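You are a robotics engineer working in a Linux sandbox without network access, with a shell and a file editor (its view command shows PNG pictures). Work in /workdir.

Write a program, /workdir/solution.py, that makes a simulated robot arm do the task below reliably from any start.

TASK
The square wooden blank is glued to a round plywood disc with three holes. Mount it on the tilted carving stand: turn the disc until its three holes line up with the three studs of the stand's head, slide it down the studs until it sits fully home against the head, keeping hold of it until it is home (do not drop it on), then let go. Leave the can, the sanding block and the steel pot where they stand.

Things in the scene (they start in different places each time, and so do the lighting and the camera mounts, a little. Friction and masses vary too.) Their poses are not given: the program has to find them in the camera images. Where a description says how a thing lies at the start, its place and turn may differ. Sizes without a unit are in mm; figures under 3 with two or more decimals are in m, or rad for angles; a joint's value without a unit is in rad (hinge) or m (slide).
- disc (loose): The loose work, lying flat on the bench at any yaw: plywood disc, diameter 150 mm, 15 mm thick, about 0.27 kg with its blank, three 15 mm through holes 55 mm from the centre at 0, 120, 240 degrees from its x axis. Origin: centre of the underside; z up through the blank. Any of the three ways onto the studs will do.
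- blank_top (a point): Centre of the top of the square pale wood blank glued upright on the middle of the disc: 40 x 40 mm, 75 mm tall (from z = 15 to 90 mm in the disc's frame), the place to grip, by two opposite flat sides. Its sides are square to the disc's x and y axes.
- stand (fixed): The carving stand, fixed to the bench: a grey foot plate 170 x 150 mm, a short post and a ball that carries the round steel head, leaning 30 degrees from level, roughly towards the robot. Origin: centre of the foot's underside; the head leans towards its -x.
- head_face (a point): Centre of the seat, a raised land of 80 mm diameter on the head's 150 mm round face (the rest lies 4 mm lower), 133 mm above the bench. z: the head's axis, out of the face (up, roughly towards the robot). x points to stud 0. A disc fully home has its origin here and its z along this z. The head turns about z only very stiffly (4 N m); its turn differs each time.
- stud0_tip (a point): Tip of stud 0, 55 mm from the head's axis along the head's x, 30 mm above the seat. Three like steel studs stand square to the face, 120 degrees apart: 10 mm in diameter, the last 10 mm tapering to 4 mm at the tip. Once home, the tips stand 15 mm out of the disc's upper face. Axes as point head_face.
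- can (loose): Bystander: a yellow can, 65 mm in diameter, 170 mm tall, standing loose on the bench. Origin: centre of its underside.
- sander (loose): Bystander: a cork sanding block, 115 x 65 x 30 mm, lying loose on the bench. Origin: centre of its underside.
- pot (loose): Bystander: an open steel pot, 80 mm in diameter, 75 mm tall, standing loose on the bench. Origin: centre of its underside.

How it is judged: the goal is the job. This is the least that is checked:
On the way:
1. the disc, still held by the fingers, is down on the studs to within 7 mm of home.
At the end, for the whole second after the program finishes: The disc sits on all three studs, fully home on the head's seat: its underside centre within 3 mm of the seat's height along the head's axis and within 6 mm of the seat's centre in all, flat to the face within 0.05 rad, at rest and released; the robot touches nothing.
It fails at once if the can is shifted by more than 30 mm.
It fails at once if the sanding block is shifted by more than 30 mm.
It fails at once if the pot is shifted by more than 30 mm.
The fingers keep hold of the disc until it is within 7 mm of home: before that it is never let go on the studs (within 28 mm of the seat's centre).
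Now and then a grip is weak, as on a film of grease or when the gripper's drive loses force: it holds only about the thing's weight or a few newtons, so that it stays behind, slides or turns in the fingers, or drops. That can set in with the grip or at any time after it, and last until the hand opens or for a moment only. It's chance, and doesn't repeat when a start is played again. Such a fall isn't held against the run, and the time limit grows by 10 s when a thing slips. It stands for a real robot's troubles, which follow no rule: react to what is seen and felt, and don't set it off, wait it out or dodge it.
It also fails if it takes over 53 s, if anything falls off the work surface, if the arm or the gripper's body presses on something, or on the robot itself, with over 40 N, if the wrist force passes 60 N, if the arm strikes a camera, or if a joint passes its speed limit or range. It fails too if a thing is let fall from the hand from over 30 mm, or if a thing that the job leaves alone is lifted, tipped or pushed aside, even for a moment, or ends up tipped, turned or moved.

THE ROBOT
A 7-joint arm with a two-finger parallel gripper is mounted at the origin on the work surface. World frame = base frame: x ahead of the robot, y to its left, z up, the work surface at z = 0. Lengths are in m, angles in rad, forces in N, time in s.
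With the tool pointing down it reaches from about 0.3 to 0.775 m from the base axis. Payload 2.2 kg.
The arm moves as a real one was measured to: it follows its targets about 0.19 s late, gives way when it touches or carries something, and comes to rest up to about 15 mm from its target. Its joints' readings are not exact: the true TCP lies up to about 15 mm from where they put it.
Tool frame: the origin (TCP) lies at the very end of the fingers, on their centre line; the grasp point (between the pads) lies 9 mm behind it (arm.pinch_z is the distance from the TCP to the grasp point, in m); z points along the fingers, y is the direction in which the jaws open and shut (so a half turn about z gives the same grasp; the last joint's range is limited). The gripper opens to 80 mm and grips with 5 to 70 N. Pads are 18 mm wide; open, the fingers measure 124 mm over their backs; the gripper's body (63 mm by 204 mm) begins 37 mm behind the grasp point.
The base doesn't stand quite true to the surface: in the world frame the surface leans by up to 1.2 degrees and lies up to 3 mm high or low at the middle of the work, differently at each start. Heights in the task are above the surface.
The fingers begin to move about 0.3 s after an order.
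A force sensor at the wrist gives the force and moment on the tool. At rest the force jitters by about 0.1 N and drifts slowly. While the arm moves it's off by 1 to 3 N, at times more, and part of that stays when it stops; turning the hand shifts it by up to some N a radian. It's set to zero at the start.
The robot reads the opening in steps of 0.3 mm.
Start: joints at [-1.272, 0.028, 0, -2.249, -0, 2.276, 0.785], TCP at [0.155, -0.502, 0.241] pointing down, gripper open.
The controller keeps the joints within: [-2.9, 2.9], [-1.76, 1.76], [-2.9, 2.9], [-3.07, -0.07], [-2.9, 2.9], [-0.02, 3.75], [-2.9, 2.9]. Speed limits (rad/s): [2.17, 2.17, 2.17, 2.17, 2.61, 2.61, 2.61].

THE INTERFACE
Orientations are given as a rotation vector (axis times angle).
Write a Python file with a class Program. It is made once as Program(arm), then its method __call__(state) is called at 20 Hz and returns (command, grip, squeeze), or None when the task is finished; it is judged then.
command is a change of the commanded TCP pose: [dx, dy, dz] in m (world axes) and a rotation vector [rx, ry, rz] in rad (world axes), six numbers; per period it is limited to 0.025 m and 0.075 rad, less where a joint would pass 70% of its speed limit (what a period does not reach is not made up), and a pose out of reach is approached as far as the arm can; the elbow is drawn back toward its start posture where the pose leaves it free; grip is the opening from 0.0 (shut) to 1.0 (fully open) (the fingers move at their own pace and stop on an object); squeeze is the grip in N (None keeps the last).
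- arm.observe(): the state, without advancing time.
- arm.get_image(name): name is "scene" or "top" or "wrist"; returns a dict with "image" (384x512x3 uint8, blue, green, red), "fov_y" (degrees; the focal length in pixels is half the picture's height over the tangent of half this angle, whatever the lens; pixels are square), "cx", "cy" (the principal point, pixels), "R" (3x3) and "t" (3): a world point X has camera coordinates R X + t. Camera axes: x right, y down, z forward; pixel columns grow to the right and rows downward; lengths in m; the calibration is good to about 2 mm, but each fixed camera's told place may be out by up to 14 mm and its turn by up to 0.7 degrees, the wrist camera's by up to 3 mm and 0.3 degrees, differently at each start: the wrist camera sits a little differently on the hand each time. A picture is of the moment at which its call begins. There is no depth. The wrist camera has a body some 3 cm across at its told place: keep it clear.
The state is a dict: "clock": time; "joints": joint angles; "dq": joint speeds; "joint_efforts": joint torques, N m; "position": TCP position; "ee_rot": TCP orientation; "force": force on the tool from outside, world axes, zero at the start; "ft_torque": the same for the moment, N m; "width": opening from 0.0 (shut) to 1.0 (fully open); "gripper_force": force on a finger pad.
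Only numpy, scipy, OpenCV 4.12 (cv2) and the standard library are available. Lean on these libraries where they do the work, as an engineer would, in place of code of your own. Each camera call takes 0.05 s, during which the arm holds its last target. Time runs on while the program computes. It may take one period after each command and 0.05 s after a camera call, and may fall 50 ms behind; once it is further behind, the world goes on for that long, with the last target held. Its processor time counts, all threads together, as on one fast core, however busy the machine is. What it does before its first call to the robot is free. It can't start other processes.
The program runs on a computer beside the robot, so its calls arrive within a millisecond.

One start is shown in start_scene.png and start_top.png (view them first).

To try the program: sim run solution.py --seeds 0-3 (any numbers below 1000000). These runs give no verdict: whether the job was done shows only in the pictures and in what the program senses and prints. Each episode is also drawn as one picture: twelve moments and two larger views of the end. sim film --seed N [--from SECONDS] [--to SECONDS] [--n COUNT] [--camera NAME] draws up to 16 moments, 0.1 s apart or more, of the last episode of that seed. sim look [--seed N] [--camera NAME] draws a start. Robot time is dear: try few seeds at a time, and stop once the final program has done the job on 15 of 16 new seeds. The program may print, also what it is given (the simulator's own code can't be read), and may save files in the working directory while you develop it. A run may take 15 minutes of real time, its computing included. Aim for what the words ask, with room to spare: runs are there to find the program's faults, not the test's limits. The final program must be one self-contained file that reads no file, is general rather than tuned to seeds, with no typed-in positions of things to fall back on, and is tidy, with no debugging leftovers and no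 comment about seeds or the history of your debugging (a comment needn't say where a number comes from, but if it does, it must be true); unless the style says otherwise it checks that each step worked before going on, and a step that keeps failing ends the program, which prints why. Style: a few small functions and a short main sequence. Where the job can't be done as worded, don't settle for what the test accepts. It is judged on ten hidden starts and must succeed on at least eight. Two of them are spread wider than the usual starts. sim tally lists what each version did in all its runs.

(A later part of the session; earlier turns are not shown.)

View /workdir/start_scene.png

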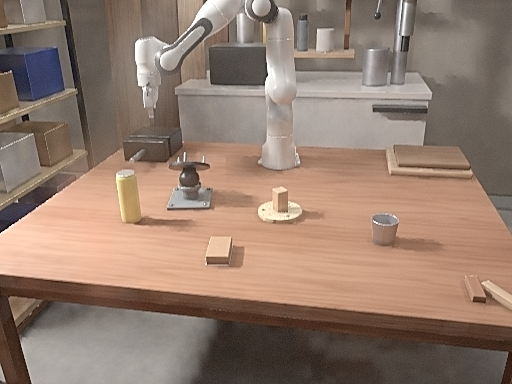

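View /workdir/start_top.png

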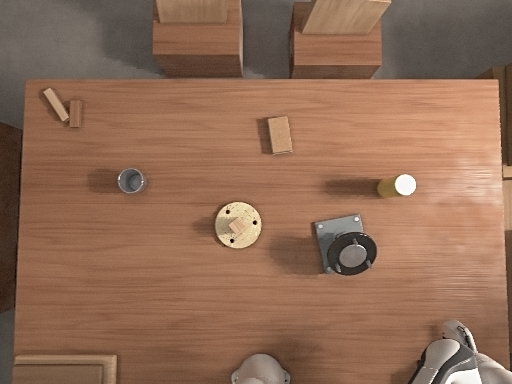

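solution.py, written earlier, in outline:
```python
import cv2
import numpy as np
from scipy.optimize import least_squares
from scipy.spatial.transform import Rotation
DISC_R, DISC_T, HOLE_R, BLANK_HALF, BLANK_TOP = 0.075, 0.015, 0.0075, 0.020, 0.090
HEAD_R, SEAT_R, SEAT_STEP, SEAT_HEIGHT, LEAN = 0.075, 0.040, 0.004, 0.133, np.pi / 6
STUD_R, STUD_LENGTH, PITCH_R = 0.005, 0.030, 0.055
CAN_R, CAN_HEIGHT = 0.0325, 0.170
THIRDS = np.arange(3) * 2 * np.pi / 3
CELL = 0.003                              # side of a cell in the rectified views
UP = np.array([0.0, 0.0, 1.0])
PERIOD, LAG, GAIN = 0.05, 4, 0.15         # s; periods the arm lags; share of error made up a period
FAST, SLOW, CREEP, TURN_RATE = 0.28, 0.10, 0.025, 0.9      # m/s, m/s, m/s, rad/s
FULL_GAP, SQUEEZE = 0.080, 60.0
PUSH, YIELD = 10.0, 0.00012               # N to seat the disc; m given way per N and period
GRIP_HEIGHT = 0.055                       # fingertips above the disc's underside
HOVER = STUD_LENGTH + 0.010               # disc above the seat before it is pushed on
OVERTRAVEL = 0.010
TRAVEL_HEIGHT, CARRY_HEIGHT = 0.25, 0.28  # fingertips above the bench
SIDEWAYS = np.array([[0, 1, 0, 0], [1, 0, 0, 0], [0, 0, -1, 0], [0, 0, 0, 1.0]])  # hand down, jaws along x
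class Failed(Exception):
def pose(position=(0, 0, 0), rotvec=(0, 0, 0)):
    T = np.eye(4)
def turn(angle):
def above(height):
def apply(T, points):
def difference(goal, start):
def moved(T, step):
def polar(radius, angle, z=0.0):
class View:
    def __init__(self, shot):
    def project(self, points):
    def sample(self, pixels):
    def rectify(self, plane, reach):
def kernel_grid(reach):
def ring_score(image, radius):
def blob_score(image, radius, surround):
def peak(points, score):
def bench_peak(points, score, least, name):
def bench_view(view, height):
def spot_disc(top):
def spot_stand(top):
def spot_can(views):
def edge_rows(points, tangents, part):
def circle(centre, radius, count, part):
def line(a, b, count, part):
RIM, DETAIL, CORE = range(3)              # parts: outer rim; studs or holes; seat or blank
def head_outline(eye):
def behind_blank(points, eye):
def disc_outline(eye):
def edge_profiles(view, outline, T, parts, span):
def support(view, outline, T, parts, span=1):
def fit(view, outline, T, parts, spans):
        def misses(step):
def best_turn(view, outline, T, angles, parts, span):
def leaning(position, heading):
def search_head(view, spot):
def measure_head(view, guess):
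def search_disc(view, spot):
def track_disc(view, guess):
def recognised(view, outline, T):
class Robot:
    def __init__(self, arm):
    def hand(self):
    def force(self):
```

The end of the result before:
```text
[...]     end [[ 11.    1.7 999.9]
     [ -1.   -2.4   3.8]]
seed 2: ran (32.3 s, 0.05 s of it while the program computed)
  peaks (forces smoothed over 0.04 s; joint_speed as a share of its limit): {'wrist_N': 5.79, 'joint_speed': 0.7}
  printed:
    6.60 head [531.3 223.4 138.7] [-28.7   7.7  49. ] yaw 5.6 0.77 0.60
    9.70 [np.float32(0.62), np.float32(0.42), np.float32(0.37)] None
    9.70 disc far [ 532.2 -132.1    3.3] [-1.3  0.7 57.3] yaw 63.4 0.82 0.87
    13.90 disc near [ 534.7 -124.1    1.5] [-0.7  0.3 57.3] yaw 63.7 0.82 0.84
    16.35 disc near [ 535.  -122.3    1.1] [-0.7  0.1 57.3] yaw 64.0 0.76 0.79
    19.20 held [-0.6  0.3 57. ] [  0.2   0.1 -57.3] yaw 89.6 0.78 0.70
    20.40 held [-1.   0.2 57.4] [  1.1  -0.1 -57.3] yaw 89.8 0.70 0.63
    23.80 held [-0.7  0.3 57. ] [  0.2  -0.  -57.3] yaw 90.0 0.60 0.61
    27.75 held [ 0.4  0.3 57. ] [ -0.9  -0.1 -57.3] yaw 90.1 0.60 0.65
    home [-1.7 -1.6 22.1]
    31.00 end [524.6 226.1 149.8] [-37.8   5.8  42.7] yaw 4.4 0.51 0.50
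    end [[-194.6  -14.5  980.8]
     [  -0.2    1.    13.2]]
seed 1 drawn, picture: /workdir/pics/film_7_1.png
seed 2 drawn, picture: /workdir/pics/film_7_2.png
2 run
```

```bash
cd /workdir; cat > an.py <<'E'
import sys,pickle,glob
import solution as S
from solution import *
np.set_printoptions(suppress=True,linewidth=200,precision=1)
def load(k): return pickle.load(open(sorted(glob.glob('d/r_*'))[k],'rb'))
def draw(shot,outline,T,z=1.25):
    v=View(shot); im=cv2.resize(shot['image'],None,fx=z,fy=z,interpolation=cv2.INTER_CUBIC)
    for p in v.project(apply(T,outline(apply(np.linalg.inv(T),v.eye))[:,:3])): cv2.circle(im,(((p+.5)*z-.5)*16).astype(int),12,(0,255,0),-1,cv2.LINE_AA,4)
    return im
def sheet(ims,n=3):
    ims=ims+[ims[0]*0]*(-len(ims)%n)
    cv2.imwrite('m.png',np.vstack([np.hstack(ims[i:i+n]) for i in range(0,len(ims),n)]))
def trace(k,a,b,st=2):
    L,P,N=load(k); H=[n[3] for n in N if n[0]=='head'][-1]
    for s,c,T in L[::st]:
        if a<s['clock']<b and c is not None:
            h=pose(s['position'],s['ee_rot']); e=difference(T,h)
            print('%.2f'%s['clock'],'pos',apply(np.linalg.inv(H),s['position'])*1e3,'err',e[:3]*1e3,np.degrees(e[3:]),'cmd',H[:3,:3].T@c[0][:3]*1e3,'F',H[:3,:3].T@s['force'],'w %.1f g %.1f'%(s['width']*80,s['gripper_force']))
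if __name__=='__main__':
    ims=[]
    for k in sys.argv[1:]:
        L,P,N=load(int(k))
        ims+=[draw(P[i],getattr(S,o),T) for t,i,o,T in N if t in('head','held','end')]
    sheet(ims)
E
python3 an.py -2 -1; python3 -c "
from an import *
trace(-2,12,28.5);print();trace(-1,23,30)"
```

View /workdir/m.png

```text
12.07 pos [-249.5  237.5  -37.5] err [ 0.8  0.7 -8.2] [0.3 0.  0.4] cmd [-0.9 -1.  -2.8] F [-1.2  0.5  0.3] w 80.0 g 0.0
12.17 pos [-250.3  236.9  -37.7] err [  1.4   1.  -15.5] [0.3 0.  0.5] cmd [-1.3 -1.4 -4. ] F [-1.5  0.7  0.2] w 80.0 g 0.0
12.27 pos [-251.9  235.2  -38.2] err [  3.1   1.6 -23.2] [ 0.3 -0.1  0.6] cmd [-1.5 -1.7 -5.2] F [-1.6  0.9  0.4] w 80.0 g 0.0
12.37 pos [-254.6  232.2  -40.1] err [  5.5   2.3 -29.3] [ 0.4 -0.4  0.6] cmd [-1.5 -1.7 -6. ] F [-1.6  0.5  0.8] w 80.0 g 0.0
12.47 pos [-257.9  228.7  -45.2] err [  7.1   2.7 -31.7] [ 0.5 -0.7  0.6] cmd [-1.4 -1.6 -6.2] F [-1.6  1.2  1.4] w 80.0 g 0.0
12.57 pos [-261.5  225.   -54.2] err [  7.3   2.5 -29.1] [ 0.4 -0.6  0.4] cmd [-1.1 -1.2 -5.4] F [-1.3  1.2  1. ] w 80.0 g 0.0
12.67 pos [-265.7  220.1  -65.6] err [  7.5   2.2 -21.7] [ 0.2 -0.5  0.3] cmd [-0.5 -0.6 -3.9] F [-1.2  1.1  1. ] w 80.0 g 0.0
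12.77 pos [-269.9  215.   -77.3] err [  7.8   2.1 -11.3] [ 0.1 -0.4  0.1] cmd [ 0.2  0.3 -1.9] F [-1.8 -0.1  1. ] w 80.0 g 0.0
12.87 pos [-272.8  211.3  -87.4] err [ 7.   1.8 -0.6] [-0.  -0.4  0. ] cmd [ 0.7  0.9 -0.2] F [-1.8  0.3 -0.3] w 80.0 g 0.0
12.97 pos [-273.6  210.1  -94.6] err [4.9 1.3 6.4] [-0.  -0.4 -0.1] cmd [0.7 0.9 0.5] F [-1.8  0.6  0. ] w 80.0 g 0.0
13.07 pos [-272.6  211.1  -98.2] err [2.  0.6 9. ] [-0.1 -0.4 -0.1] cmd [0.5 0.8 1. ] F [-1.7  0.4 -0. ] w 80.0 g 0.0
13.17 pos [-270.5  213.8  -99. ] err [-1.2 -0.2  8. ] [-0.1 -0.1 -0.1] cmd [0.2 0.3 1.1] F [-1.9  0.9  0.5] w 80.0 g 0.0
13.27 pos [-268.6  216.6  -98.7] err [-4.  -1.   6.1] [-0.2  0.2 -0.1] cmd [-0.1 -0.1  1.1] F [-1.7  1.3  0.1] w 80.0 g 0.0
13.37 pos [-267.4  218.5  -98.5] err [-5.7 -1.7  4.9] [-0.2  0.4 -0.1] cmd [-0.2 -0.4  1.1] F [-1.3  1.1  0.5] w 80.0 g 0.0
13.47 pos [-267.2  219.   -98.5] err [-6.1 -1.9  4.6] [-0.2  0.5 -0.1] cmd [-0.3 -0.4  1.1] F [-1.4  0.9  0.5] w 80.0 g 0.0
13.57 pos [-267.2  219.1  -98.4] err [-6.1 -2.   4.5] [-0.2  0.5 -0. ] cmd [-0.3 -0.4  1.1] F [-1.5  0.7  0.4] w 80.0 g 0.0
13.67 pos [-266.9  219.4  -98.1] err [-6.4 -2.   4. ] [-0.2  0.6 -0. ] cmd [-0.3 -0.5  1. ] F [-1.5  0.9  0.2] w 80.0 g 0.0
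13.77 pos [-266.3  220.   -97.5] err [-6.8 -2.   3.1] [-0.2  0.7 -0. ] cmd [-0.4 -0.6  0.9] F [-1.6  0.8  0.1] w 80.0 g 0.0
13.87 pos [-265.8  220.4  -96.6] err [-7.  -1.9  2. ] [-0.2  0.7  0. ] cmd [-0.5 -0.6  0.8] F [-1.6  1.  -0.1] w 80.0 g 0.0
13.97 pos [-266.   220.1  -95.5] err [-6.2 -1.6  1.2] [-0.2  0.7  0. ] cmd [-0.5 -0.6  0.6] F [-2.   0.6  0.1] w 80.0 g 0.0
14.07 pos [-266.7  219.1  -94.1] err [-4.5 -1.1  0.6] [-0.2  0.6  0. ] cmd [-0.4 -0.4  0.4] F [-1.6  0.6  0.5] w 80.0 g 0.0
14.17 pos [-267.6  217.8  -92.8] err [-2.6 -0.6  0.2] [-0.1  0.4  0. ] cmd [-0.2 -0.3  0.2] F [-1.3  0.9  0.6] w 80.0 g 0.0
14.27 pos [-268.5  216.7  -91.6] err [-0.8 -0.1 -0.2] [-0.1  0.3  0. ] cmd [-0.1 -0.1  0. ] F [-1.5  0.6  0.4] w 80.0 g 0.0
14.37 pos [-269.1  215.9  -90.6] err [ 0.5  0.3 -0.6] [-0.   0.1  0. ] cmd [-0.   0.1 -0.2] F [-1.9  0.5  0.4] w 80.0 g 0.0
14.52 pos [-269.6  215.4  -90. ] err [ 1.1  1.  -0.9] [ 0.  -0.1  0. ] cmd [-0.2  0.3 -0.2] F [-1.9  0.6  0.4] w 80.0 g 0.0
14.62 pos [-269.7  215.4  -90. ] err [ 0.9  1.7 -1.1] [ 0.  -0.1  0.1] cmd [-0.3  0.3 -0.3] F [-1.9  0.6  0.3] w 80.0 g 0.0
14.72 pos [-269.9  215.6  -90. ] err [ 0.8  1.9 -1.2] [ 0.  -0.2  0.1] cmd [-0.2  0.2 -0.2] F [-1.7  0.5  0.4] w 80.0 g 0.0
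14.82 pos [-270.4  216.   -90. ] err [ 0.9  1.4 -1.2] [ 0.  -0.2  0. ] cmd [ 0.   0.1 -0.2] F [-1.6  0.4  0.3] w 80.0 g 0.0
14.92 pos [-271.1  216.5  -90. ] err [ 1.1  0.6 -1.2] [ 0.  -0.2 -0. ] cmd [ 0.   0.1 -0.2] F [-2.   0.8  0.3] w 80.0 g 0.0
15.02 pos [-271.5  216.8  -90. ] err [ 1.2  0.1 -1.2] [ 0.  -0.2 -0.1] cmd [ 0.1  0.  -0.2] F [-1.5  0.4  0.5] w 80.0 g 0.0
15.12 pos [-271.6  216.9  -90. ] err [ 1.3 -0.1 -1.1] [ 0.  -0.2 -0.1] cmd [ 0.1  0.  -0.2] F [-1.9  0.5  0.5] w 80.0 g 0.0
15.22 pos [-271.6  216.8  -90. ] err [ 1.3  0.  -1.1] [ 0.1 -0.2 -0.1] cmd [ 0.1  0.  -0.2] F [-1.9  0.5  0.4] w 80.0 g 0.0
15.32 pos [-271.4  216.7  -90. ] err [ 1.2  0.2 -1.1] [ 0.1 -0.2 -0. ] cmd [ 0.1  0.  -0.2] F [-1.8  0.7  0.1] w 80.0 g 0.0
15.42 pos [-271.3  216.6  -90. ] err [ 1.2  0.4 -1.1] [ 0.1 -0.2  0. ] cmd [ 0.   0.1 -0.2] F [-1.5  0.6  0.3] w 80.0 g 0.0
15.52 pos [-271.2  216.5  -90. ] err [ 1.1  0.5 -1.1] [ 0.1 -0.2  0. ] cmd [ 0.   0.1 -0.2] F [-1.6  0.6  0.1] w 80.0 g 0.0
15.62 pos [-271.2  216.5  -90. ] err [ 1.1  0.5 -1.1] [ 0.1 -0.2  0.1] cmd [ 0.   0.1 -0.2] F [-1.6  0.5  0.2] w 80.0 g 0.0
15.72 pos [-271.2  216.5  -90. ] err [ 1.1  0.4 -1.1] [ 0.1 -0.2  0.1] cmd [ 0.   0.1 -0.2] F [-1.6  0.6  0.1] w 80.0 g 0.0
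15.82 pos [-271.3  216.6  -90. ] err [ 1.2  0.4 -1.1] [ 0.1 -0.2  0.1] cmd [ 0.   0.1 -0.2] F [-1.6  0.5  0.1] w 80.0 g 0.0
15.92 pos [-271.4  216.6  -90. ] err [ 1.2  0.3 -1.1] [ 0.1 -0.2  0.1] cmd [ 0.1  0.1 -0.2] F [-1.8  0.7  0.3] w 80.0 g 0.0
16.02 pos [-271.4  216.7  -90. ] err [ 1.2  0.3 -1.1] [ 0.1 -0.2  0. ] cmd [ 0.1  0.1 -0.2] F [-1.7  0.5  0.3] w 80.0 g 0.0
16.12 pos [-271.4  216.7  -90. ] err [ 1.2  0.3 -1.1] [ 0.1 -0.2  0. ] cmd [ 0.1  0.1 -0.2] F [-1.9  0.4  0.3] w 80.0 g 0.0
16.22 pos [-271.4  216.6  -90. ] err [ 1.2  0.3 -1.1] [ 0.1 -0.2  0. ] cmd [ 0.1  0.1 -0.2] F [-1.6  0.3  0.5] w 80.0 g 0.0
16.32 pos [-271.3  216.6  -90. ] err [ 1.2  0.3 -1.1] [ 0.1 -0.2  0. ] cmd [0. 0. 0.] F [-1.8  0.6  0.3] w 80.0 g 0.0
16.42 pos [-271.3  216.6  -90. ] err [ 1.2  0.4 -1.1] [ 0.1 -0.2  0. ] cmd [0. 0. 0.] F [-1.8  0.5  0.2] w 80.0 g 0.0
16.52 pos [-271.3  216.6  -90. ] err [ 1.2  0.4 -1.1] [ 0.1 -0.2 -0. ] cmd [0. 0. 0.] F [-1.8  0.3  0.4] w 80.0 g 0.0
16.62 pos [-271.3  216.6  -90. ] err [ 1.2  0.4 -1.1] [ 0.1 -0.2 -0. ] cmd [0. 0. 0.] F [-1.8  0.7  0.4] w 80.0 g 0.0
16.72 pos [-271.3  216.6  -90. ] err [ 1.2  0.4 -1.1] [ 0.1 -0.2 -0. ] cmd [0. 0. 0.] F [-1.8  0.6  0.4] w 73.9 g 0.0
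16.82 pos [-271.3  216.6  -90. ] err [ 1.2  0.4 -1.1] [ 0.1 -0.2 -0. ] cmd [0. 0. 0.] F [-1.9  0.3  0.7] w 64.4 g 0.0
16.92 pos [-271.3  216.6  -90. ] err [ 1.2  0.3 -1.1] [ 0.1 -0.2 -0. ] cmd [0. 0. 0.] F [-1.7  0.4  0.5] w 54.6 g 0.0
17.02 pos [-271.3  216.6  -90. ] err [ 1.1  0.3 -1.1] [ 0.1 -0.2 -0. ] cmd [0. 0. 0.] F [-1.   1.5 -0.7] w 44.5 g 0.3
17.12 pos [-271.3  216.7  -90. ] err [ 1.1  0.3 -1.2] [ 0.  -0.2 -0. ] cmd [0. 0. 0.] F [-1.7  0.3  1.4] w 39.5 g 60.0
17.22 pos [-271.3  216.7  -90. ] err [-0.  0.  1.] [0. 0. 0.] cmd [0.3 0.4 0.9] F [-1.8  0.3  1.7] w 39.5 g 60.0
17.37 pos [-271.3  216.7  -90. ] err [ 0.  -0.   9.1] [-0. -0. -0.] cmd [1.4 1.9 4.4] F [-1.6  0.4  1.6] w 39.5 g 60.0
17.47 pos [-271.3  216.7  -90. ] err [-0.  -0.  24.5] [-0.  0. -0.] cmd [2.5 3.4 7.7] F [-2.   0.2 -0.4] w 39.5 g 60.0
17.57 pos [-270.9  217.2  -89.5] err [-0.3 -0.1 45.6] [-0.   0.1 -0. ] cmd [ 3.6  4.9 11.3] F [-3.1 -1.2 -2.5] w 39.5 g 60.0
17.67 pos [-268.7  219.9  -85.3] err [-1.4 -0.2 66.6] [-0.   0.2 -0. ] cmd [ 4.5  6.2 14.5] F [-3.1 -1.3 -3.4] w 39.5 g 60.0
17.77 pos [-263.7  226.1  -72.6] err [-2.3 -0.  80.8] [ 0.1  0.  -0. ] cmd [ 5.   7.  16.5] F [-3.5 -1.7 -3.4] w 39.5 g 60.0
17.87 pos [-254.8  237.2  -50.3] err [-4.2  0.  84.2] [ 0.3 -0.2  0. ] cmd [ 4.8  6.9 16.6] F [-2.2 -0.5 -3.7] w 39.5 g 60.0
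17.97 pos [-243.3  252.4  -19.7] err [-6.2 -0.2 76.2] [ 0.4 -0.2  0.1] cmd [ 4.   5.9 14.9] F [-2.3 -0.  -3.4] w 39.5 g 60.0
18.07 pos [-231.3  268.6   16. ] err [-6.7 -0.3 59.6] [ 0.4 -0.1  0.1] cmd [ 2.9  4.3 11.6] F [-2.   1.2 -1.9] w 39.5 g 60.0
18.17 pos [-221.1  283.2   52.1] err [-5.  -0.2 38.2] [0.3 0.1 0.2] cmd [1.7 2.6 7.3] F [-2.2  0.1 -0.8] w 39.5 g 60.0
18.27 pos [-213.8  294.2   83.6] err [-1.4  0.1 16.1] [0.2 0.4 0.2] cmd [0.6 1.  2.6] F [-1.7  0.8 -0.5] w 39.5 g 60.0
18.37 pos [-209.5  301.1  106.6] err [ 2.6  0.6 -4. ] [-0.   0.7  0.1] cmd [-0.3 -0.5 -1.9] F [-1.6  0.2 -0.4] w 39.5 g 60.0
18.52 pos [-207.7  304.5  121.4] err [  7.3  -2.  -18.8] [-0.   0.6  0.1] cmd [ 1.6 -2.1 -3.5] F [-2.3 -0.1 -0.3] w 39.5 g 60.0
18.62 pos [-208.1  304.   120.8] err [ 10.4 -11.2 -17.9] [ 0.4 -0.2  0. ] cmd [ 4.4 -3.6 -2.9] F [-2.6  0.1 -1.6] w 39.5 g 60.0
18.72 pos [-208.3  301.2  117.2] err [ 14.6 -24.8 -13.6] [ 1.2 -1.7 -0.1] cmd [ 7.2 -5.4 -2.3] F [-2.7 -0.2 -1.7] w 39.5 g 60.0
18.82 pos [-205.1  295.6  112. ] err [ 17.9 -39.8  -7.9] [ 2.  -3.6 -0.1] cmd [ 9.8 -7.2 -1.3] F [-3.5 -0.2 -1.8] w 39.5 g 60.0
18.92 pos [-195.   288.2  105.8] err [ 16.9 -54.1  -2.4] [ 2.5 -4.9 -0.2] cmd [11.7 -9.3 -0.1] F [-3.5  0.3 -1.9] w 39.5 g 60.0
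19.02 pos [-177.9  276.8  100.1] err [ 12.4 -65.    2.2] [ 2.7 -5.7 -0.2] cmd [ 12.6 -11.3   1.3] F [-3.6  0.5 -2.2] w 39.5 g 60.0
19.12 pos [-155.   260.6   96.3] err [  5.9 -71.1   5.3] [ 2.6 -6.2 -0.1] cmd [ 12.5 -12.8   2.5] F [-3.2 -0.4 -2.6] w 39.5 g 60.0
19.22 pos [-128.4  239.6   94.3] err [ -1.9 -72.9   7.6] [ 2.2 -6.5  0.1] cmd [ 11.5 -13.7   3.6] F [-2.1  0.4 -2.2] w 39.5 g 60.0
19.32 pos [-100.7  214.6   94.9] err [ -9.1 -71.1   8.9] [ 1.8 -6.6  0.2] cmd [ 10.1 -14.    4.4] F [-1.3 -0.3 -2.7] w 39.5 g 60.0
19.42 pos [-74.7 186.6  99.2] err [-14.  -66.6   8.6] [ 1.3 -6.6  0.3] cmd [  8.5 -13.7   4.7] F [-1.8 -0.2 -2.5] w 39.5 g 60.0
19.52 pos [-51.7 157.4 106.9] err [-16.1 -60.4   6.6] [ 0.7 -6.2  0.3] cmd [  7.  -12.7   4.5] F [-2.2 -0.5 -2.3] w 39.5 g 60.0
19.62 pos [-32.6 128.5 116.9] err [-15.6 -53.2   3.6] [ 0.2 -5.6  0.2] cmd [  5.6 -11.3   3.8] F [-2.3 -1.3 -1.4] w 39.5 g 60.0
19.72 pos [-17.6 101.2 127.4] err [-13.  -45.3   0.6] [-0.3 -4.8  0.1] cmd [ 4.3 -9.4  2.8] F [-2.2 -1.6 -1.2] w 39.5 g 60.0
19.82 pos [ -6.2  76.7 137.1] err [ -9.  -36.6  -1.7] [-0.6 -3.7 -0.1] cmd [ 3.2 -7.1  1.8] F [-1.2 -1.4 -1.9] w 39.5 g 60.0
19.92 pos [  2.1  55.8 145. ] err [ -4.4 -26.9  -2.8] [-0.7 -2.5 -0.3] cmd [ 2.3 -4.5  0.7] F [-2.  -1.7 -1.3] w 39.5 g 60.0
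20.02 pos [  8.1  39.3 150.5] err [  0.4 -16.3  -3. ] [-0.7 -1.3 -0.4] cmd [ 1.3 -1.6 -0.2] F [-2.8 -2.  -1.8] w 39.5 g 60.0
20.12 pos [ 12.1  28.  153.6] err [ 4.6 -5.5 -3.4] [-0.6 -0.1 -0.5] cmd [ 0.2  0.2 -1.7] F [-3.  -1.7 -1.7] w 39.5 g 60.0
20.22 pos [ 14.2  22.1 155.1] err [  6.8   0.5 -11. ] [-0.4  0.6 -0.5] cmd [-0.8 -1.3 -5. ] F [-2.9 -1.5 -1.7] w 39.5 g 60.0
20.32 pos [ 14.7  21.1 155. ] err [  7.    1.6 -24.3] [-0.3  0.9 -0.5] cmd [-1.6 -2.3 -7.3] F [-2.5 -1.4 -1.7] w 39.5 g 60.0
20.42 pos [ 13.4  22.4 151.7] err [  5.7  -0.7 -37.2] [-0.3  1.2 -0.4] cmd [-1.9 -3.1 -8.3] F [-2.4 -0.3 -1.6] w 39.5 g 60.0
20.52 pos [ 10.   22.  142.7] err [  4.1  -3.7 -41.9] [-0.3  1.3 -0.4] cmd [-1.5 -3.3 -7.4] F [-2.5  0.1 -0.7] w 39.5 g 60.0
20.62 pos [  5.3  18.4 128.7] err [  2.9  -5.8 -34.8] [-0.2  1.2 -0.3] cmd [-0.6 -2.4 -4.5] F [-2.9 -1.3 -1.7] w 39.5 g 60.0
20.72 pos [  0.3  11.9 112.4] err [  2.4  -6.1 -17.6] [-0.1  0.6 -0.2] cmd [ 0.9 -0.4 -0. ] F [-2.2 -0.6 -2.2] w 39.5 g 60.0
20.87 pos [-6.7  0.6 92.6] err [ 4.2 -4.6  6.1] [ 0.1 -0.5 -0.2] cmd [1.2 0.2 0.7] F [-3.2 -2.1 -3.3] w 39.5 g 60.0
20.97 pos [-6.1 -2.2 89.9] err [ 4.1 -2.4  9.2] [ 0.2 -0.6 -0.1] cmd [1.1 0.6 0.9] F [-2.8 -0.7 -2.2] w 39.5 g 60.0
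21.07 pos [-3.  -2.4 91.3] err [ 2.6 -0.1  7.1] [ 0.2 -0.3  0. ] cmd [0.6 0.6 0.7] F [-2.6 -1.  -1.9] w 39.5 g 60.0
21.17 pos [-0.2 -1.7 92.6] err [0.9 1.3 4.8] [0.3 0.  0.1] cmd [0.2 0.5 0.6] F [-2.6 -0.9 -2.3] w 39.5 g 60.0
21.27 pos [ 2.  -0.5 93.6] err [-0.8  2.   2.9] [0.3 0.3 0.1] cmd [-0.2  0.3  0.4] F [-2.6 -0.6 -2.4] w 39.5 g 60.0
21.37 pos [ 3.4  0.6 94.2] err [-2.1  2.1  1.6] [0.3 0.4 0.1] cmd [-0.4  0.2  0.3] F [-2.5 -0.6 -2.1] w 39.5 g 60.0
21.47 pos [ 3.9  1.3 94.3] err [-2.8  1.8  1. ] [0.2 0.5 0.1] cmd [-0.4  0.   0.3] F [-2.7 -0.8 -2. ] w 39.5 g 60.0
21.57 pos [ 3.8  1.8 94.2] err [-3.1  1.4  1. ] [0.2 0.6 0. ] cmd [-0.4 -0.   0.3] F [-2.7 -0.9 -2. ] w 39.5 g 60.0
21.67 pos [ 3.7  2.  94. ] err [-3.2  1.2  1.1] [0.1 0.6 0. ] cmd [-0.4 -0.1  0.3] F [-2.7 -0.8 -1.8] w 39.5 g 60.0
21.77 pos [ 3.7  2.  93.9] err [-3.2  1.1  1.1] [ 0.1  0.6 -0.1] cmd [-0.4 -0.1  0.3] F [-2.7 -0.7 -1.9] w 39.5 g 60.0
21.87 pos [ 3.7  1.8 94. ] err [-3.   1.3  1.2] [ 0.2  0.5 -0.2] cmd [-0.4 -0.   0.3] F [-2.6 -0.9 -1.8] w 39.5 g 60.0
21.97 pos [ 3.7  1.4 94. ] err [-2.9  1.6  1.3] [ 0.2  0.4 -0.2] cmd [-0.4  0.   0.3] F [-2.9 -0.8 -2. ] w 39.5 g 60.0
22.07 pos [ 3.7  1.2 94. ] err [-2.7  1.8  1.4] [ 0.3  0.3 -0.1] cmd [-0.4  0.1  0.3] F [-2.5 -0.6 -2.1] w 39.5 g 60.0
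22.17 pos [ 3.6  1.1 94. ] err [-2.7  1.8  1.5] [ 0.3  0.1 -0.1] cmd [-0.4  0.1  0.3] F [-2.6 -0.7 -2. ] w 39.5 g 60.0
22.27 pos [ 3.6  1.2 93.9] err [-2.7  1.7  1.5] [ 0.2  0.1 -0. ] cmd [-0.4  0.1  0.4] F [-2.4 -0.8 -2.2] w 39.5 g 60.0
22.37 pos [ 3.5  1.3 93.9] err [-2.7  1.6  1.4] [0.2 0.  0.1] cmd [-0.4  0.1  0.3] F [-2.7 -0.7 -2. ] w 39.5 g 60.0
22.47 pos [ 3.7  1.6 94.2] err [-2.8  1.5  1. ] [0.2 0.  0.1] cmd [-0.4  0.   0.3] F [-2.7 -0.8 -1.8] w 39.5 g 60.0
22.57 pos [ 4.   1.9 94.7] err [-3.   1.5  0.4] [0.1 0.1 0.1] cmd [-0.4 -0.   0.2] F [-2.8 -0.7 -2.1] w 39.5 g 60.0
22.67 pos [ 4.2  2.2 95.3] err [-3.   1.5 -0.3] [0.1 0.1 0.1] cmd [-0.2 -0.  -1.2] F [-2.5 -0.7 -2. ] w 39.5 g 60.0
22.77 pos [ 3.9  2.3 95.8] err [-2.6  1.3 -0.6] [0.1 0.2 0.1] cmd [-0.2 -0.  -1.2] F [-2.6 -0.6 -1.8] w 39.5 g 60.0
22.87 pos [ 3.1  2.2 95.6] err [-2.1  0.8 -0.3] [0.  0.1 0.1] cmd [-0.1 -0.  -1.2] F [-2.4 -0.6 -2. ] w 39.5 g 60.0
22.97 pos [ 1.8  2.4 94.9] err [-1.6 -0.2  0.7] [-0.  0.  0.] cmd [-0.1 -0.  -1.2] F [-2.7 -0.5 -2. ] w 39.5 g 60.0
23.07 pos [ 0.5  2.8 94.1] err [-1.2 -1.4  1.6] [-0.1 -0.1 -0. ] cmd [-0.  -0.  -1.2] F [-3.  -0.3 -2. ] w 39.5 g 60.0
23.17 pos [-0.7  3.2 93.4] err [-0.9 -2.7  2.4] [-0.2 -0.1 -0.1] cmd [ 0.1 -0.1 -1.2] F [-2.4 -0.7 -2. ] w 39.5 g 60.0
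23.27 pos [-1.8  3.7 92.7] err [-0.8 -3.8  3.1] [-0.3 -0.2 -0.2] cmd [ 0.2 -0.1 -1.2] F [-2.7 -0.5 -2. ] w 39.5 g 60.0
23.37 pos [-2.6  4.  91.7] err [-0.8 -4.6  4.1] [-0.4 -0.3 -0.3] cmd [ 0.3 -0.2 -1.2] F [-2.4 -0.8 -1.8] w 39.5 g 60.0
23.47 pos [-3.6  3.8 90. ] err [-0.7 -5.4  5.9] [-0.5 -0.4 -0.3] cmd [ 0.4 -0.1 -1.2] F [-2.4 -0.6 -1.8] w 39.5 g 60.0
23.57 pos [-4.1  3.4 89.1] err [-0.6 -5.5  7. ] [-0.5 -0.5 -0.3] cmd [ 0.3 -0.1 -0.9] F [-3.1 -0.5  0.5] w 39.5 g 60.0
23.67 pos [-4.1  3.3 89.1] err [-0.6 -5.4  7.1] [-0.5 -0.5 -0.3] cmd [ 0.3 -0.1 -0.8] F [-3.4 -0.4  1.4] w 39.5 g 60.0
23.77 pos [-3.9  3.2 88.9] err [-0.7 -5.3  7.3] [-0.5 -0.4 -0.3] cmd [ 0.4 -0.  -0.9] F [-2.1  0.1  0.9] w 39.5 g 60.0
23.87 pos [-3.8  2.7 87.8] err [-1.1 -4.9  8.4] [-0.4 -0.4 -0.2] cmd [ 0.5 -0.1 -1.1] F [-1.7 -0.7 -1.1] w 39.5 g 60.0
23.97 pos [-3.3  1.9 85.5] err [-2.1 -4.3 10.5] [-0.1 -0.4 -0.1] cmd [ 0.5  0.1 -1.1] F [-1.3  0.3 -1.1] w 39.5 g 60.0
24.07 pos [-2.5  1.8 83. ] err [-3.7 -4.1 12.5] [ 0.  -0.4 -0. ] cmd [ 0.4  0.  -1.1] F [-1.5 -0.4 -1.3] w 39.5 g 60.0
24.17 pos [-1.7  1.9 80.5] err [-5.5 -3.9 14.5] [ 0.  -0.4  0. ] cmd [ 0.3  0.  -1.1] F [-1.7 -0.3 -0.9] w 39.5 g 60.0
24.27 pos [-1.1  2.  78. ] err [-7.1 -3.9 16.5] [ 0.  -0.4  0.1] cmd [ 0.3  0.  -1.1] F [-1.4 -0.4 -1.4] w 39.5 g 60.0
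24.37 pos [-0.9  2.1 75.3] err [-8.6 -4.2 18.7] [-0.1 -0.5  0.2] cmd [ 0.2  0.  -1.2] F [-1.7 -0.4 -1.9] w 39.5 g 60.0
24.47 pos [-0.7  2.1 72.6] err [-9.9 -4.5 21.1] [-0.1 -0.4  0.3] cmd [ 0.2 -0.  -1.2] F [-1.8 -0.6 -1.7] w 39.5 g 60.0
24.57 pos [-0.7  2.  70. ] err [-11.1  -4.7  23.4] [-0.2 -0.4  0.2] cmd [ 0.2 -0.  -1.2] F [-2.1 -0.7 -1.8] w 39.5 g 60.0
24.67 pos [-0.7  1.8 67.4] err [-12.3  -4.9  25.7] [-0.2 -0.4  0.2] cmd [ 0.2  0.  -1.2] F [-2.3 -0.4 -1.9] w 39.5 g 60.0
24.77 pos [-0.6  1.7 64.8] err [-13.4  -5.2  28. ] [-0.2 -0.3  0.1] cmd [ 0.2  0.  -1.2] F [-2.1 -0.5 -2.2] w 39.5 g 60.0
24.87 pos [-0.7  1.7 62.3] err [-14.6  -5.5  30.3] [-0.2 -0.2  0. ] cmd [ 0.1  0.  -1.2] F [-2.5 -0.7 -1.8] w 39.5 g 60.0
24.97 pos [-0.7  1.7 59.7] err [-15.7  -5.9  32.5] [-0.2 -0.2 -0. ] cmd [ 0.1 -0.1 -0.6] F [-3.  -1.3  3. ] w 39.5 g 60.0
25.07 pos [-0.1  1.5 59.6] err [-16.1  -5.3  32.5] [-0.1 -0.  -0. ] cmd [-0.1  0.  -0.6] F [-3.8 -0.6  3. ] w 39.5 g 59.9
25.17 pos [-0.1  1.4 59.6] err [-16.1  -5.3  32.5] [-0.2  0.  -0. ] cmd [-0.1  0.  -0.5] F [-4.2 -0.7  3.6] w 39.5 g 59.9
25.27 pos [ 0.   1.4 59.6] err [-16.1  -5.1  32.5] [-0.2  0.1 -0. ] cmd [-0.1  0.  -0.4] F [-4.3 -0.8  4.7] w 39.5 g 59.9
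25.37 pos [ 0.2  1.4 59.6] err [-16.2  -5.   32.5] [-0.2  0.1 -0. ] cmd [-0.3 -0.   0.5] F [-4.9 -1.   5.5] w 39.5 g 59.9
25.47 pos [ 0.3  1.3 59.7] err [-16.3  -4.9  32.4] [-0.2  0.2  0. ] cmd [-0.3 -0.   0.5] F [-4.9 -1.1  5.3] w 39.5 g 59.9
25.57 pos [ 0.4  1.3 59.7] err [-16.3  -4.8  32.4] [-0.2  0.2  0. ] cmd [-0.2 -0.   0.4] F [-4.6 -1.1  4.5] w 39.5 g 59.9
25.67 pos [ 0.5  1.3 59.7] err [-16.4  -4.7  32.3] [-0.3  0.2  0.1] cmd [-0.2 -0.   0.3] F [-4.3 -1.   3.8] w 39.5 g 59.9
25.77 pos [ 0.6  1.2 59.8] err [-16.4  -4.7  32.3] [-0.3  0.3  0.1] cmd [-0.2 -0.   0.3] F [-4.3 -1.   3.4] w 39.5 g 59.9
25.87 pos [ 0.7  1.2 59.8] err [-16.4  -4.6  32.2] [-0.3  0.3  0.1] cmd [-0.2 -0.   0.2] F [-4.4 -1.1  2.9] w 39.5 g 59.9
26.02 pos [ 0.8  1.2 59.8] err [-0.   0.1 -0. ] [-0.  0.  0.] cmd [0. 0. 0.] F [-4.1 -1.2  2.4] w 39.5 g 59.9
26.12 pos [ 0.8  1.2 59.8] err [-0.1  0.1 -0.1] [-0.  0.  0.] cmd [0. 0. 0.] F [-3.9 -1.3  2.5] w 39.5 g 59.9
26.22 pos [ 0.9  1.2 59.8] err [-0.1  0.1 -0.1] [-0.   0.1  0. ] cmd [0. 0. 0.] F [-4.  -1.3  2.6] w 39.5 g 59.9
26.32 pos [ 1.2  1.3 59.9] err [-0.3  0.2 -0.2] [0.  0.1 0.1] cmd [0. 0. 0.] F [-2.  -0.1  0.3] w 41.5 g 0.0
26.42 pos [ 1.4  2.8 59.7] err [-1.3 -0.8 -0.7] [0.1 0.3 0. ] cmd [0. 0. 0.] F [-2.   0.   0.3] w 50.3 g 0.0
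26.52 pos [ 1.2  4.3 59.3] err [-2.2 -2.1 -0.9] [ 0.2  0.3 -0.1] cmd [0. 0. 0.] F [-1.7  0.5  0. ] w 59.8 g 0.0
26.62 pos [ 1.1  4.9 59.2] err [-2.5 -2.6 -1. ] [ 0.2  0.4 -0.1] cmd [0. 0. 0.] F [-1.8  0.4  0. ] w 69.9 g 0.0
26.72 pos [ 1.2  4.9 59.2] err [-2.6 -2.6 -1. ] [ 0.2  0.4 -0.1] cmd [0. 0. 0.] F [-1.9  0.3  0.1] w 78.2 g 0.0
26.82 pos [ 1.3  4.7 59.3] err [-2.5 -2.3 -1. ] [ 0.2  0.4 -0.1] cmd [0. 0. 0.] F [-1.6  0.1  0.3] w 79.7 g 0.0
26.92 pos [ 1.4  4.5 59.3] err [-2.4 -2.1 -1. ] [ 0.2  0.4 -0.1] cmd [0. 0. 0.] F [-1.8  0.2  0.3] w 80.0 g 0.0
27.02 pos [ 1.4  4.5 59.3] err [-0.7 -0.2  1.3] [-0.  0.  0.] cmd [-0.  -0.   1.1] F [-1.9  0.3  0.3] w 80.0 g 0.0
27.12 pos [ 1.5  4.6 59.3] err [-2.8 -0.8  5.1] [-0.  0.  0.] cmd [-0.  -0.   2.5] F [-1.7  0.4  0.2] w 80.0 g 0.0
27.22 pos [ 1.6  4.4 59.4] err [-5.9 -1.5 10.8] [-0.  0.  0.] cmd [-0.  -0.   3.8] F [-1.6  0.2  0.1] w 80.0 g 0.0
27.32 pos [ 2.   3.5 59.8] err [-9.4 -1.6 17.8] [-0.   0.1  0.1] cmd [-0.1  0.1  5. ] F [-1.8  0.3 -0. ] w 80.0 g 0.0
27.42 pos [ 3.8  2.7 62.1] err [-13.3  -0.8  23.2] [0.1 0.2 0.3] cmd [-0.4  0.2  5.8] F [-2.1  0.3 -0.3] w 80.0 g 0.0
27.52 pos [ 7.7  2.9 67.7] err [-17.4   1.3  24.2] [0.5 0.7 0.4] cmd [-1.   0.2  5.8] F [-1.6  0.2  0.1] w 80.0 g 0.0
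27.62 pos [11.2  4.  76.2] err [-19.7   3.   21.1] [0.9 1.2 0.2] cmd [-1.5  0.   4.9] F [-1.5  0.8  0.1] w 80.0 g 0.0
27.72 pos [12.2  5.2 86.8] err [-18.2   3.5  14.9] [ 0.9  1.2 -0. ] cmd [-1.7 -0.2  3.3] F [-2.   0.5 -0. ] w 80.0 g 0.0
27.82 pos [11.1  5.9 98.1] err [-13.3   3.6   6.3] [ 0.7  1.1 -0.2] cmd [-1.5 -0.3  1.2] F [-1.7  0.2  0.9] w 80.0 g 0.0
27.92 pos [  8.5   6.1 108.2] err [-6.8  3.  -1.8] [ 0.5  0.9 -0.2] cmd [-1.1 -0.3 -0.1] F [-2.   0.   0.8] w 80.0 g 0.0
28.02 pos [  4.8   5.8 115. ] err [-0.9  1.8 -6.8] [ 0.3  0.6 -0.2] cmd [-0.6 -0.3 -0.9] F [-1.7  0.6  1. ] w 80.0 g 0.0
28.12 pos [  1.1   5.1 118.1] err [ 3.6  0.3 -8.1] [ 0.1  0.4 -0.1] cmd [ 0.  -0.2 -1.3] F [-1.7  0.7  0.7] w 80.0 g 0.0
28.22 pos [ -2.    4.  118.1] err [ 6.4 -0.8 -6.8] [ 0.1  0.1 -0. ] cmd [ 0.5  0.  -1.3] F [-2.2  0.8  0.3] w 80.0 g 0.0
28.32 pos [ -4.2   2.9 117. ] err [ 8.  -1.5 -4.7] [-0.  -0.2 -0. ] cmd [ 0.8  0.2 -1.2] F [-1.6  0.3  0. ] w 80.0 g 0.0
28.42 pos [ -5.2   2.4 116.4] err [ 8.7 -1.8 -3.8] [-0.1 -0.3 -0. ] cmd [ 1.   0.3 -1.1] F [-1.7  0.2  0.2] w 80.0 g 0.0

23.10 pos [ 30.2 -10.6 145.4] err [-2.2  1.4  0.3] [-0.6  0.3 -0.6] cmd [-0.1 -0.2  0.1] F [-2.4  1.1 -2.4] w 39.5 g 60.0
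23.20 pos [ 28.9  -6.9 146.8] err [-0.4 -2.3 -3.5] [-0.9  0.6 -0.1] cmd [-1.4 -0.1 -2.5] F [-1.9  1.2 -2.4] w 39.5 g 60.0
23.30 pos [ 27.6  -5.4 147.4] err [  1.   -3.8 -13.7] [-0.9  0.6  0.2] cmd [-2.8  0.4 -5.2] F [-2.2  1.2 -2.3] w 39.5 g 60.0
23.40 pos [ 26.7  -6.1 146.9] err [  1.6  -3.  -27.5] [-0.5  0.8  0.3] cmd [-3.7  0.8 -6.9] F [-1.6  1.4 -2. ] w 39.5 g 60.0
23.50 pos [ 23.9  -8.2 143.6] err [  2.3  -0.3 -38.1] [0.1 1.1 0.5] cmd [-3.8  1.3 -7.3] F [-1.5  0.5 -1. ] w 39.5 g 60.0
23.60 pos [ 17.7 -10.2 135.5] err [  3.7   3.3 -39. ] [0.9 1.1 0.7] cmd [-2.8  1.5 -5.9] F [-1.3  0.4 -1.6] w 39.5 g 60.0
23.70 pos [  9.3 -11.  123.5] err [  4.9   6.5 -28.6] [1.6 0.9 1. ] cmd [-0.8  1.4 -2.9] F [-1.8  0.5 -2.1] w 39.5 g 60.0
23.85 pos [ -3.   -8.7 104.3] err [ 6.   7.9 -5.9] [ 1.4 -0.   0.9] cmd [ 0.7  1.3 -0.6] F [-2.   0.5 -3.2] w 39.5 g 60.0
23.95 pos [-8.6 -6.9 95.4] err [6.4 8.  4.6] [ 0.7 -0.8  0.7] cmd [1.2 1.1 0.2] F [-3.1  0.5 -3.4] w 39.5 g 60.0
24.05 pos [-9.4 -4.8 91.3] err [5.  6.8 8.6] [ 0.1 -1.1  0.4] cmd [1.4 0.8 0.8] F [-2.6  0.4 -3.3] w 39.5 g 60.0
24.15 pos [-6.9 -2.3 90.7] err [2.5 4.3 8.2] [-0.2 -1.   0.2] cmd [1.  0.4 1. ] F [-2.1  0.8 -3.2] w 39.5 g 60.0
24.25 pos [-3.3  0.7 92.2] err [0.2 0.8 5.6] [-0.4 -0.6 -0.1] cmd [ 0.5 -0.   0.7] F [-2.   0.8 -3. ] w 39.5 g 60.0
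24.35 pos [-0.3  3.2 94.3] err [-1.4 -2.2  2.8] [-0.5 -0.2 -0.3] cmd [-0.  -0.4  0.4] F [-2.2  0.4 -2.2] w 39.5 g 60.0
24.45 pos [ 1.5  4.9 95.6] err [-2.3 -4.2  1. ] [-0.6  0.  -0.4] cmd [-0.3 -0.6  0.2] F [-1.9  0.8 -2.5] w 39.5 g 60.0
24.55 pos [ 2.2  5.4 96. ] err [-2.6 -4.8  0.4] [-0.7  0.1 -0.4] cmd [-0.4 -0.7  0.2] F [-1.9  0.9 -2.6] w 39.5 g 60.0
24.65 pos [ 2.3  5.1 95.9] err [-2.8 -4.5  0.4] [-0.6  0.1 -0.4] cmd [-0.4 -0.7  0.2] F [-2.1  0.5 -2.7] w 39.5 g 60.0
24.75 pos [ 2.5  4.5 95.6] err [-3.1 -3.9  0.5] [-0.6  0.1 -0.3] cmd [-0.4 -0.6  0.2] F [-2.4  0.7 -2.6] w 39.5 g 60.0
24.85 pos [ 2.6  3.9 95.4] err [-3.3 -3.3  0.5] [-0.6  0.1 -0.3] cmd [-0.4 -0.5  0.2] F [-2.3  0.7 -2.5] w 39.5 g 60.0
24.95 pos [ 2.7  3.6 95.2] err [-3.5 -3.   0.5] [-0.6  0.1 -0.2] cmd [-0.5 -0.4  0.3] F [-1.9  0.8 -2.5] w 39.5 g 60.0
25.05 pos [ 2.8  3.4 95.2] err [-3.6 -2.8  0.6] [-0.6  0.1 -0.2] cmd [-0.5 -0.4  0.3] F [-2.1  0.5 -2.6] w 39.5 g 60.0
25.15 pos [ 2.7  3.5 95.1] err [-3.5 -2.8  0.6] [-0.6  0.1 -0.2] cmd [-0.5 -0.4  0.3] F [-2.2  0.9 -2.7] w 39.5 g 60.0
25.25 pos [ 2.4  3.4 95. ] err [-3.3 -2.7  0.8] [-0.5  0.1 -0.2] cmd [-0.4 -0.4  0.3] F [-2.3  0.7 -2.9] w 39.5 g 60.0
25.35 pos [ 1.7  3.1 94.8] err [-2.9 -2.4  1.3] [-0.4 -0.  -0.2] cmd [-0.3 -0.4  0.3] F [-2.6  0.7 -2.8] w 39.5 g 60.0
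25.45 pos [ 0.9  2.7 94.7] err [-2.2 -1.9  1.7] [-0.2 -0.1 -0.1] cmd [-0.2 -0.3  0.4] F [-2.5  0.9 -2.8] w 39.5 g 60.0
25.55 pos [ 0.3  2.2 94.9] err [-1.5 -1.3  1.8] [-0.1 -0.1 -0.1] cmd [-0.1 -0.2  0.3] F [-2.4  0.6 -2.4] w 39.5 g 60.0
25.65 pos [-0.2  1.5 95.5] err [-0.9 -0.7  1.4] [ 0.  -0.1 -0.1] cmd [-0.  -0.1  0.2] F [-2.2  0.8 -2.4] w 39.5 g 60.0
25.75 pos [-0.3  0.9 96.2] err [-0.4 -0.2  0.8] [ 0.1 -0.  -0. ] cmd [ 0.  -0.  -1.2] F [-2.2  0.6 -2.4] w 39.5 g 60.0
25.85 pos [-0.4  0.4 96.8] err [-0.   0.2  0.2] [ 0.1  0.1 -0. ] cmd [ 0.   0.  -1.2] F [-2.   0.8 -2.2] w 39.5 g 60.0
25.95 pos [-0.5 -0.3 96.5] err [-0.   0.9  0.4] [ 0.2  0.  -0. ] cmd [ 0.   0.1 -1.2] F [-2.1  1.  -2.6] w 39.5 g 60.0
26.05 pos [-0.6 -1.5 95.9] err [-0.3  2.2  0.8] [0.3 0.1 0. ] cmd [ 0.1  0.2 -1.2] F [-1.8  1.  -2.4] w 39.5 g 60.0
26.15 pos [-0.5 -2.9 95.2] err [-0.7  3.7  1.1] [0.4 0.2 0.1] cmd [ 0.   0.3 -1.2] F [-2.2  0.8 -2.9] w 39.5 g 60.0
26.25 pos [-0.5 -4.1 94.5] err [-1.1  5.   1.5] [0.5 0.3 0.2] cmd [ 0.   0.3 -1.2] F [-2.2  0.5 -2.4] w 39.5 g 60.0
26.35 pos [-0.8 -4.9 93.3] err [-1.4  5.9  2.6] [0.6 0.3 0.3] cmd [ 0.1  0.4 -1.2] F [-2.1  0.7 -2.6] w 39.5 g 60.0
26.45 pos [-1.9 -5.4 91.6] err [-1.4  6.8  4.5] [0.7 0.2 0.4] cmd [ 0.1  0.4 -1.2] F [-2.3  0.6 -2.6] w 39.5 g 60.0
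26.55 pos [-3.3 -5.9 89.4] err [-1.2  7.7  7. ] [0.8 0.1 0.4] cmd [ 0.2  0.4 -1.1] F [-2.4  0.2 -1.6] w 39.5 g 60.0
26.65 pos [-3.6 -5.8 89.1] err [-1.2  7.7  7.4] [0.8 0.1 0.4] cmd [ 0.2  0.3 -0.8] F [-2.5 -0.5  0.9] w 39.5 g 60.0
26.75 pos [-3.6 -5.8 89. ] err [-1.2  7.6  7.5] [0.8 0.2 0.5] cmd [ 0.2  0.3 -0.6] F [-2.9 -1.   2.7] w 39.5 g 60.0
26.85 pos [-3.6 -5.7 89. ] err [-1.3  7.6  7.5] [0.8 0.3 0.5] cmd [ 0.2  0.2 -0.5] F [-3.  -1.1  3.5] w 39.5 g 60.0
26.95 pos [-3.3 -5.4 88.9] err [-1.5  7.3  7.5] [0.8 0.4 0.5] cmd [ 0.1  0.2 -0.5] F [-3.3 -1.1  3.9] w 39.5 g 60.0
27.05 pos [-3.  -4.9 88.8] err [-1.8  6.8  7.5] [0.8 0.4 0.4] cmd [ 0.1  0.2 -0.4] F [-3.4 -1.1  4.6] w 39.5 g 60.0
27.15 pos [-2.8 -4.5 88.6] err [-2.1  6.3  7.7] [0.8 0.5 0.4] cmd [-0.2 -0.3  0.5] F [-3.8 -1.5  5.2] w 39.5 g 60.0
27.25 pos [-2.5 -3.9 87.4] err [-2.9  5.9  8.6] [0.8 0.5 0.4] cmd [ 0.1  0.1 -0.3] F [-1.7  1.4 -1.9] w 39.5 g 60.0
27.35 pos [-2.9 -2.9 84.5] err [-4.   5.3 11.4] [0.7 0.2 0.4] cmd [ 0.1  0.1 -0.3] F [-1.8  1.9 -2.1] w 39.5 g 60.0
27.45 pos [-2.7 -2.1 82.2] err [-5.4  4.9 13.4] [0.7 0.1 0.3] cmd [ 0.1  0.1 -0.3] F [-1.7  1.5 -2. ] w 39.5 g 60.0
27.55 pos [-2.3 -1.8 80.7] err [-6.5  4.7 14.6] [0.7 0.  0.3] cmd [ 0.1  0.1 -0.3] F [-1.6  1.3 -1.8] w 39.5 g 60.0
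27.65 pos [-2.1 -1.6 79.7] err [-7.1  4.6 15.3] [ 0.7 -0.   0.3] cmd [ 0.1  0.1 -0.3] F [-1.6  1.4 -1.8] w 39.5 g 60.0
27.80 pos [-1.9 -1.3 78.8] err [-0.4 -0.   0.5] [ 0. -0.  0.] cmd [0. 0. 0.] F [-1.4  1.5 -2.4] w 39.5 g 60.0
27.90 pos [-1.9 -1.3 78.2] err [-0.7 -0.1  1. ] [ 0. -0.  0.] cmd [0. 0. 0.] F [-1.5  1.4 -2.3] w 39.5 g 60.0
28.00 pos [-1.8 -1.2 77.9] err [-0.9 -0.   1.3] [ 0. -0.  0.] cmd [0. 0. 0.] F [-1.4  1.6 -2.4] w 39.5 g 60.0
28.10 pos [-1.7 -1.4 77.8] err [-1.1  0.1  1.3] [ 0. -0.  0.] cmd [0. 0. 0.] F [-0.8  0.2  0.5] w 41.5 g 0.0
28.20 pos [ 0.1 -1.7 78.1] err [-2.5  0.2  0. ] [-0.   0.1  0.1] cmd [0. 0. 0.] F [-0.5  0.1  0.5] w 50.3 g 0.0
28.30 pos [ 1.8 -1.8 78.5] err [-3.8  0.1 -1.2] [-0.1  0.3  0.1] cmd [0. 0. 0.] F [-0.5  0.1  0.4] w 60.1 g 0.0
28.40 pos [ 2.5 -1.8 78.6] err [-4.3  0.1 -1.6] [-0.1  0.3  0.2] cmd [0. 0. 0.] F [-0.5  0.4  0.1] w 69.9 g 0.0
28.50 pos [ 2.5 -1.8 78.7] err [-4.3  0.  -1.7] [-0.1  0.3  0.1] cmd [0. 0. 0.] F [-0.5  0.2  0.4] w 78.2 g 0.0
28.60 pos [ 2.5 -1.7 78.7] err [-4.3 -0.  -1.7] [-0.1  0.3  0.1] cmd [0. 0. 0.] F [-0.5  0.2  0.3] w 79.7 g 0.0
28.70 pos [ 2.5 -1.7 78.7] err [-4.2 -0.1 -1.7] [-0.1  0.4  0.1] cmd [0. 0. 0.] F [-0.6 -0.1  0.3] w 80.0 g 0.0
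28.80 pos [ 2.5 -1.7 78.7] err [-0.8  0.3  1.3] [0. 0. 0.] cmd [-0.   0.   1.1] F [-0.4  0.   0.2] w 80.0 g 0.0
28.90 pos [ 2.5 -1.7 78.7] err [-3.   0.9  5. ] [ 0.  0. -0.] cmd [-0.   0.1  2.5] F [-0.5  0.1  0.3] w 80.0 g 0.0
29.00 pos [ 2.5 -1.3 78.9] err [-6.2  1.6 10.6] [ 0.  0. -0.] cmd [-0.   0.   3.8] F [-0.4 -0.1  0.1] w 80.0 g 0.0
29.10 pos [ 2.7 -0.1 79.9] err [-10.    1.5  16.7] [-0.   0.1 -0.2] cmd [-0.1 -0.1  4.9] F [-0.4 -0.2 -0.4] w 80.0 g 0.0
29.20 pos [ 4.3  1.8 83.3] err [-14.    0.2  20.7] [-0.2  0.4 -0.3] cmd [-0.3 -0.4  5.5] F [-0.8 -0.3  0.1] w 80.0 g 0.0
29.30 pos [ 7.3  4.6 89.8] err [-17.5  -2.6  21. ] [-0.9  0.7 -0.3] cmd [-0.8 -0.9  5.4] F [-0.7  0.1 -0.6] w 80.0 g 0.0
29.40 pos [ 9.7  6.1 98.6] err [-18.5  -4.5  18.2] [-1.2  0.9 -0.2] cmd [-1.1 -1.1  4.5] F [-0.1  0.4 -0. ] w 80.0 g 0.0
29.50 pos [ 10.7   5.4 108.7] err [-16.5  -4.7  12.7] [-1.1  0.9 -0.1] cmd [-1.3 -1.   3. ] F [0.4 0.5 0.1] w 80.0 g 0.0
29.60 pos [ 10.1   3.6 119.2] err [-11.5  -4.1   5. ] [-0.8  0.8  0. ] cmd [-1.2 -0.7  0.9] F [-0.3 -0.1  0.3] w 80.0 g 0.0
29.70 pos [  8.1   1.4 128.3] err [-5.2 -2.9 -2.1] [-0.5  0.7  0.1] cmd [-0.9 -0.4 -0.2] F [-0.3  0.6  0.7] w 80.0 g 0.0
29.80 pos [  5.3  -0.8 134.3] err [ 0.2 -1.3 -6.3] [-0.2  0.6  0.1] cmd [-0.5 -0.  -0.8] F [-0.7  0.1  0.7] w 80.0 g 0.0
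29.90 pos [  2.3  -2.9 136.7] err [ 4.   0.7 -7.2] [-0.1  0.4  0. ] cmd [-0.   0.3 -1.2] F [-1.1  0.1  0.5] w 80.0 g 0.0
```

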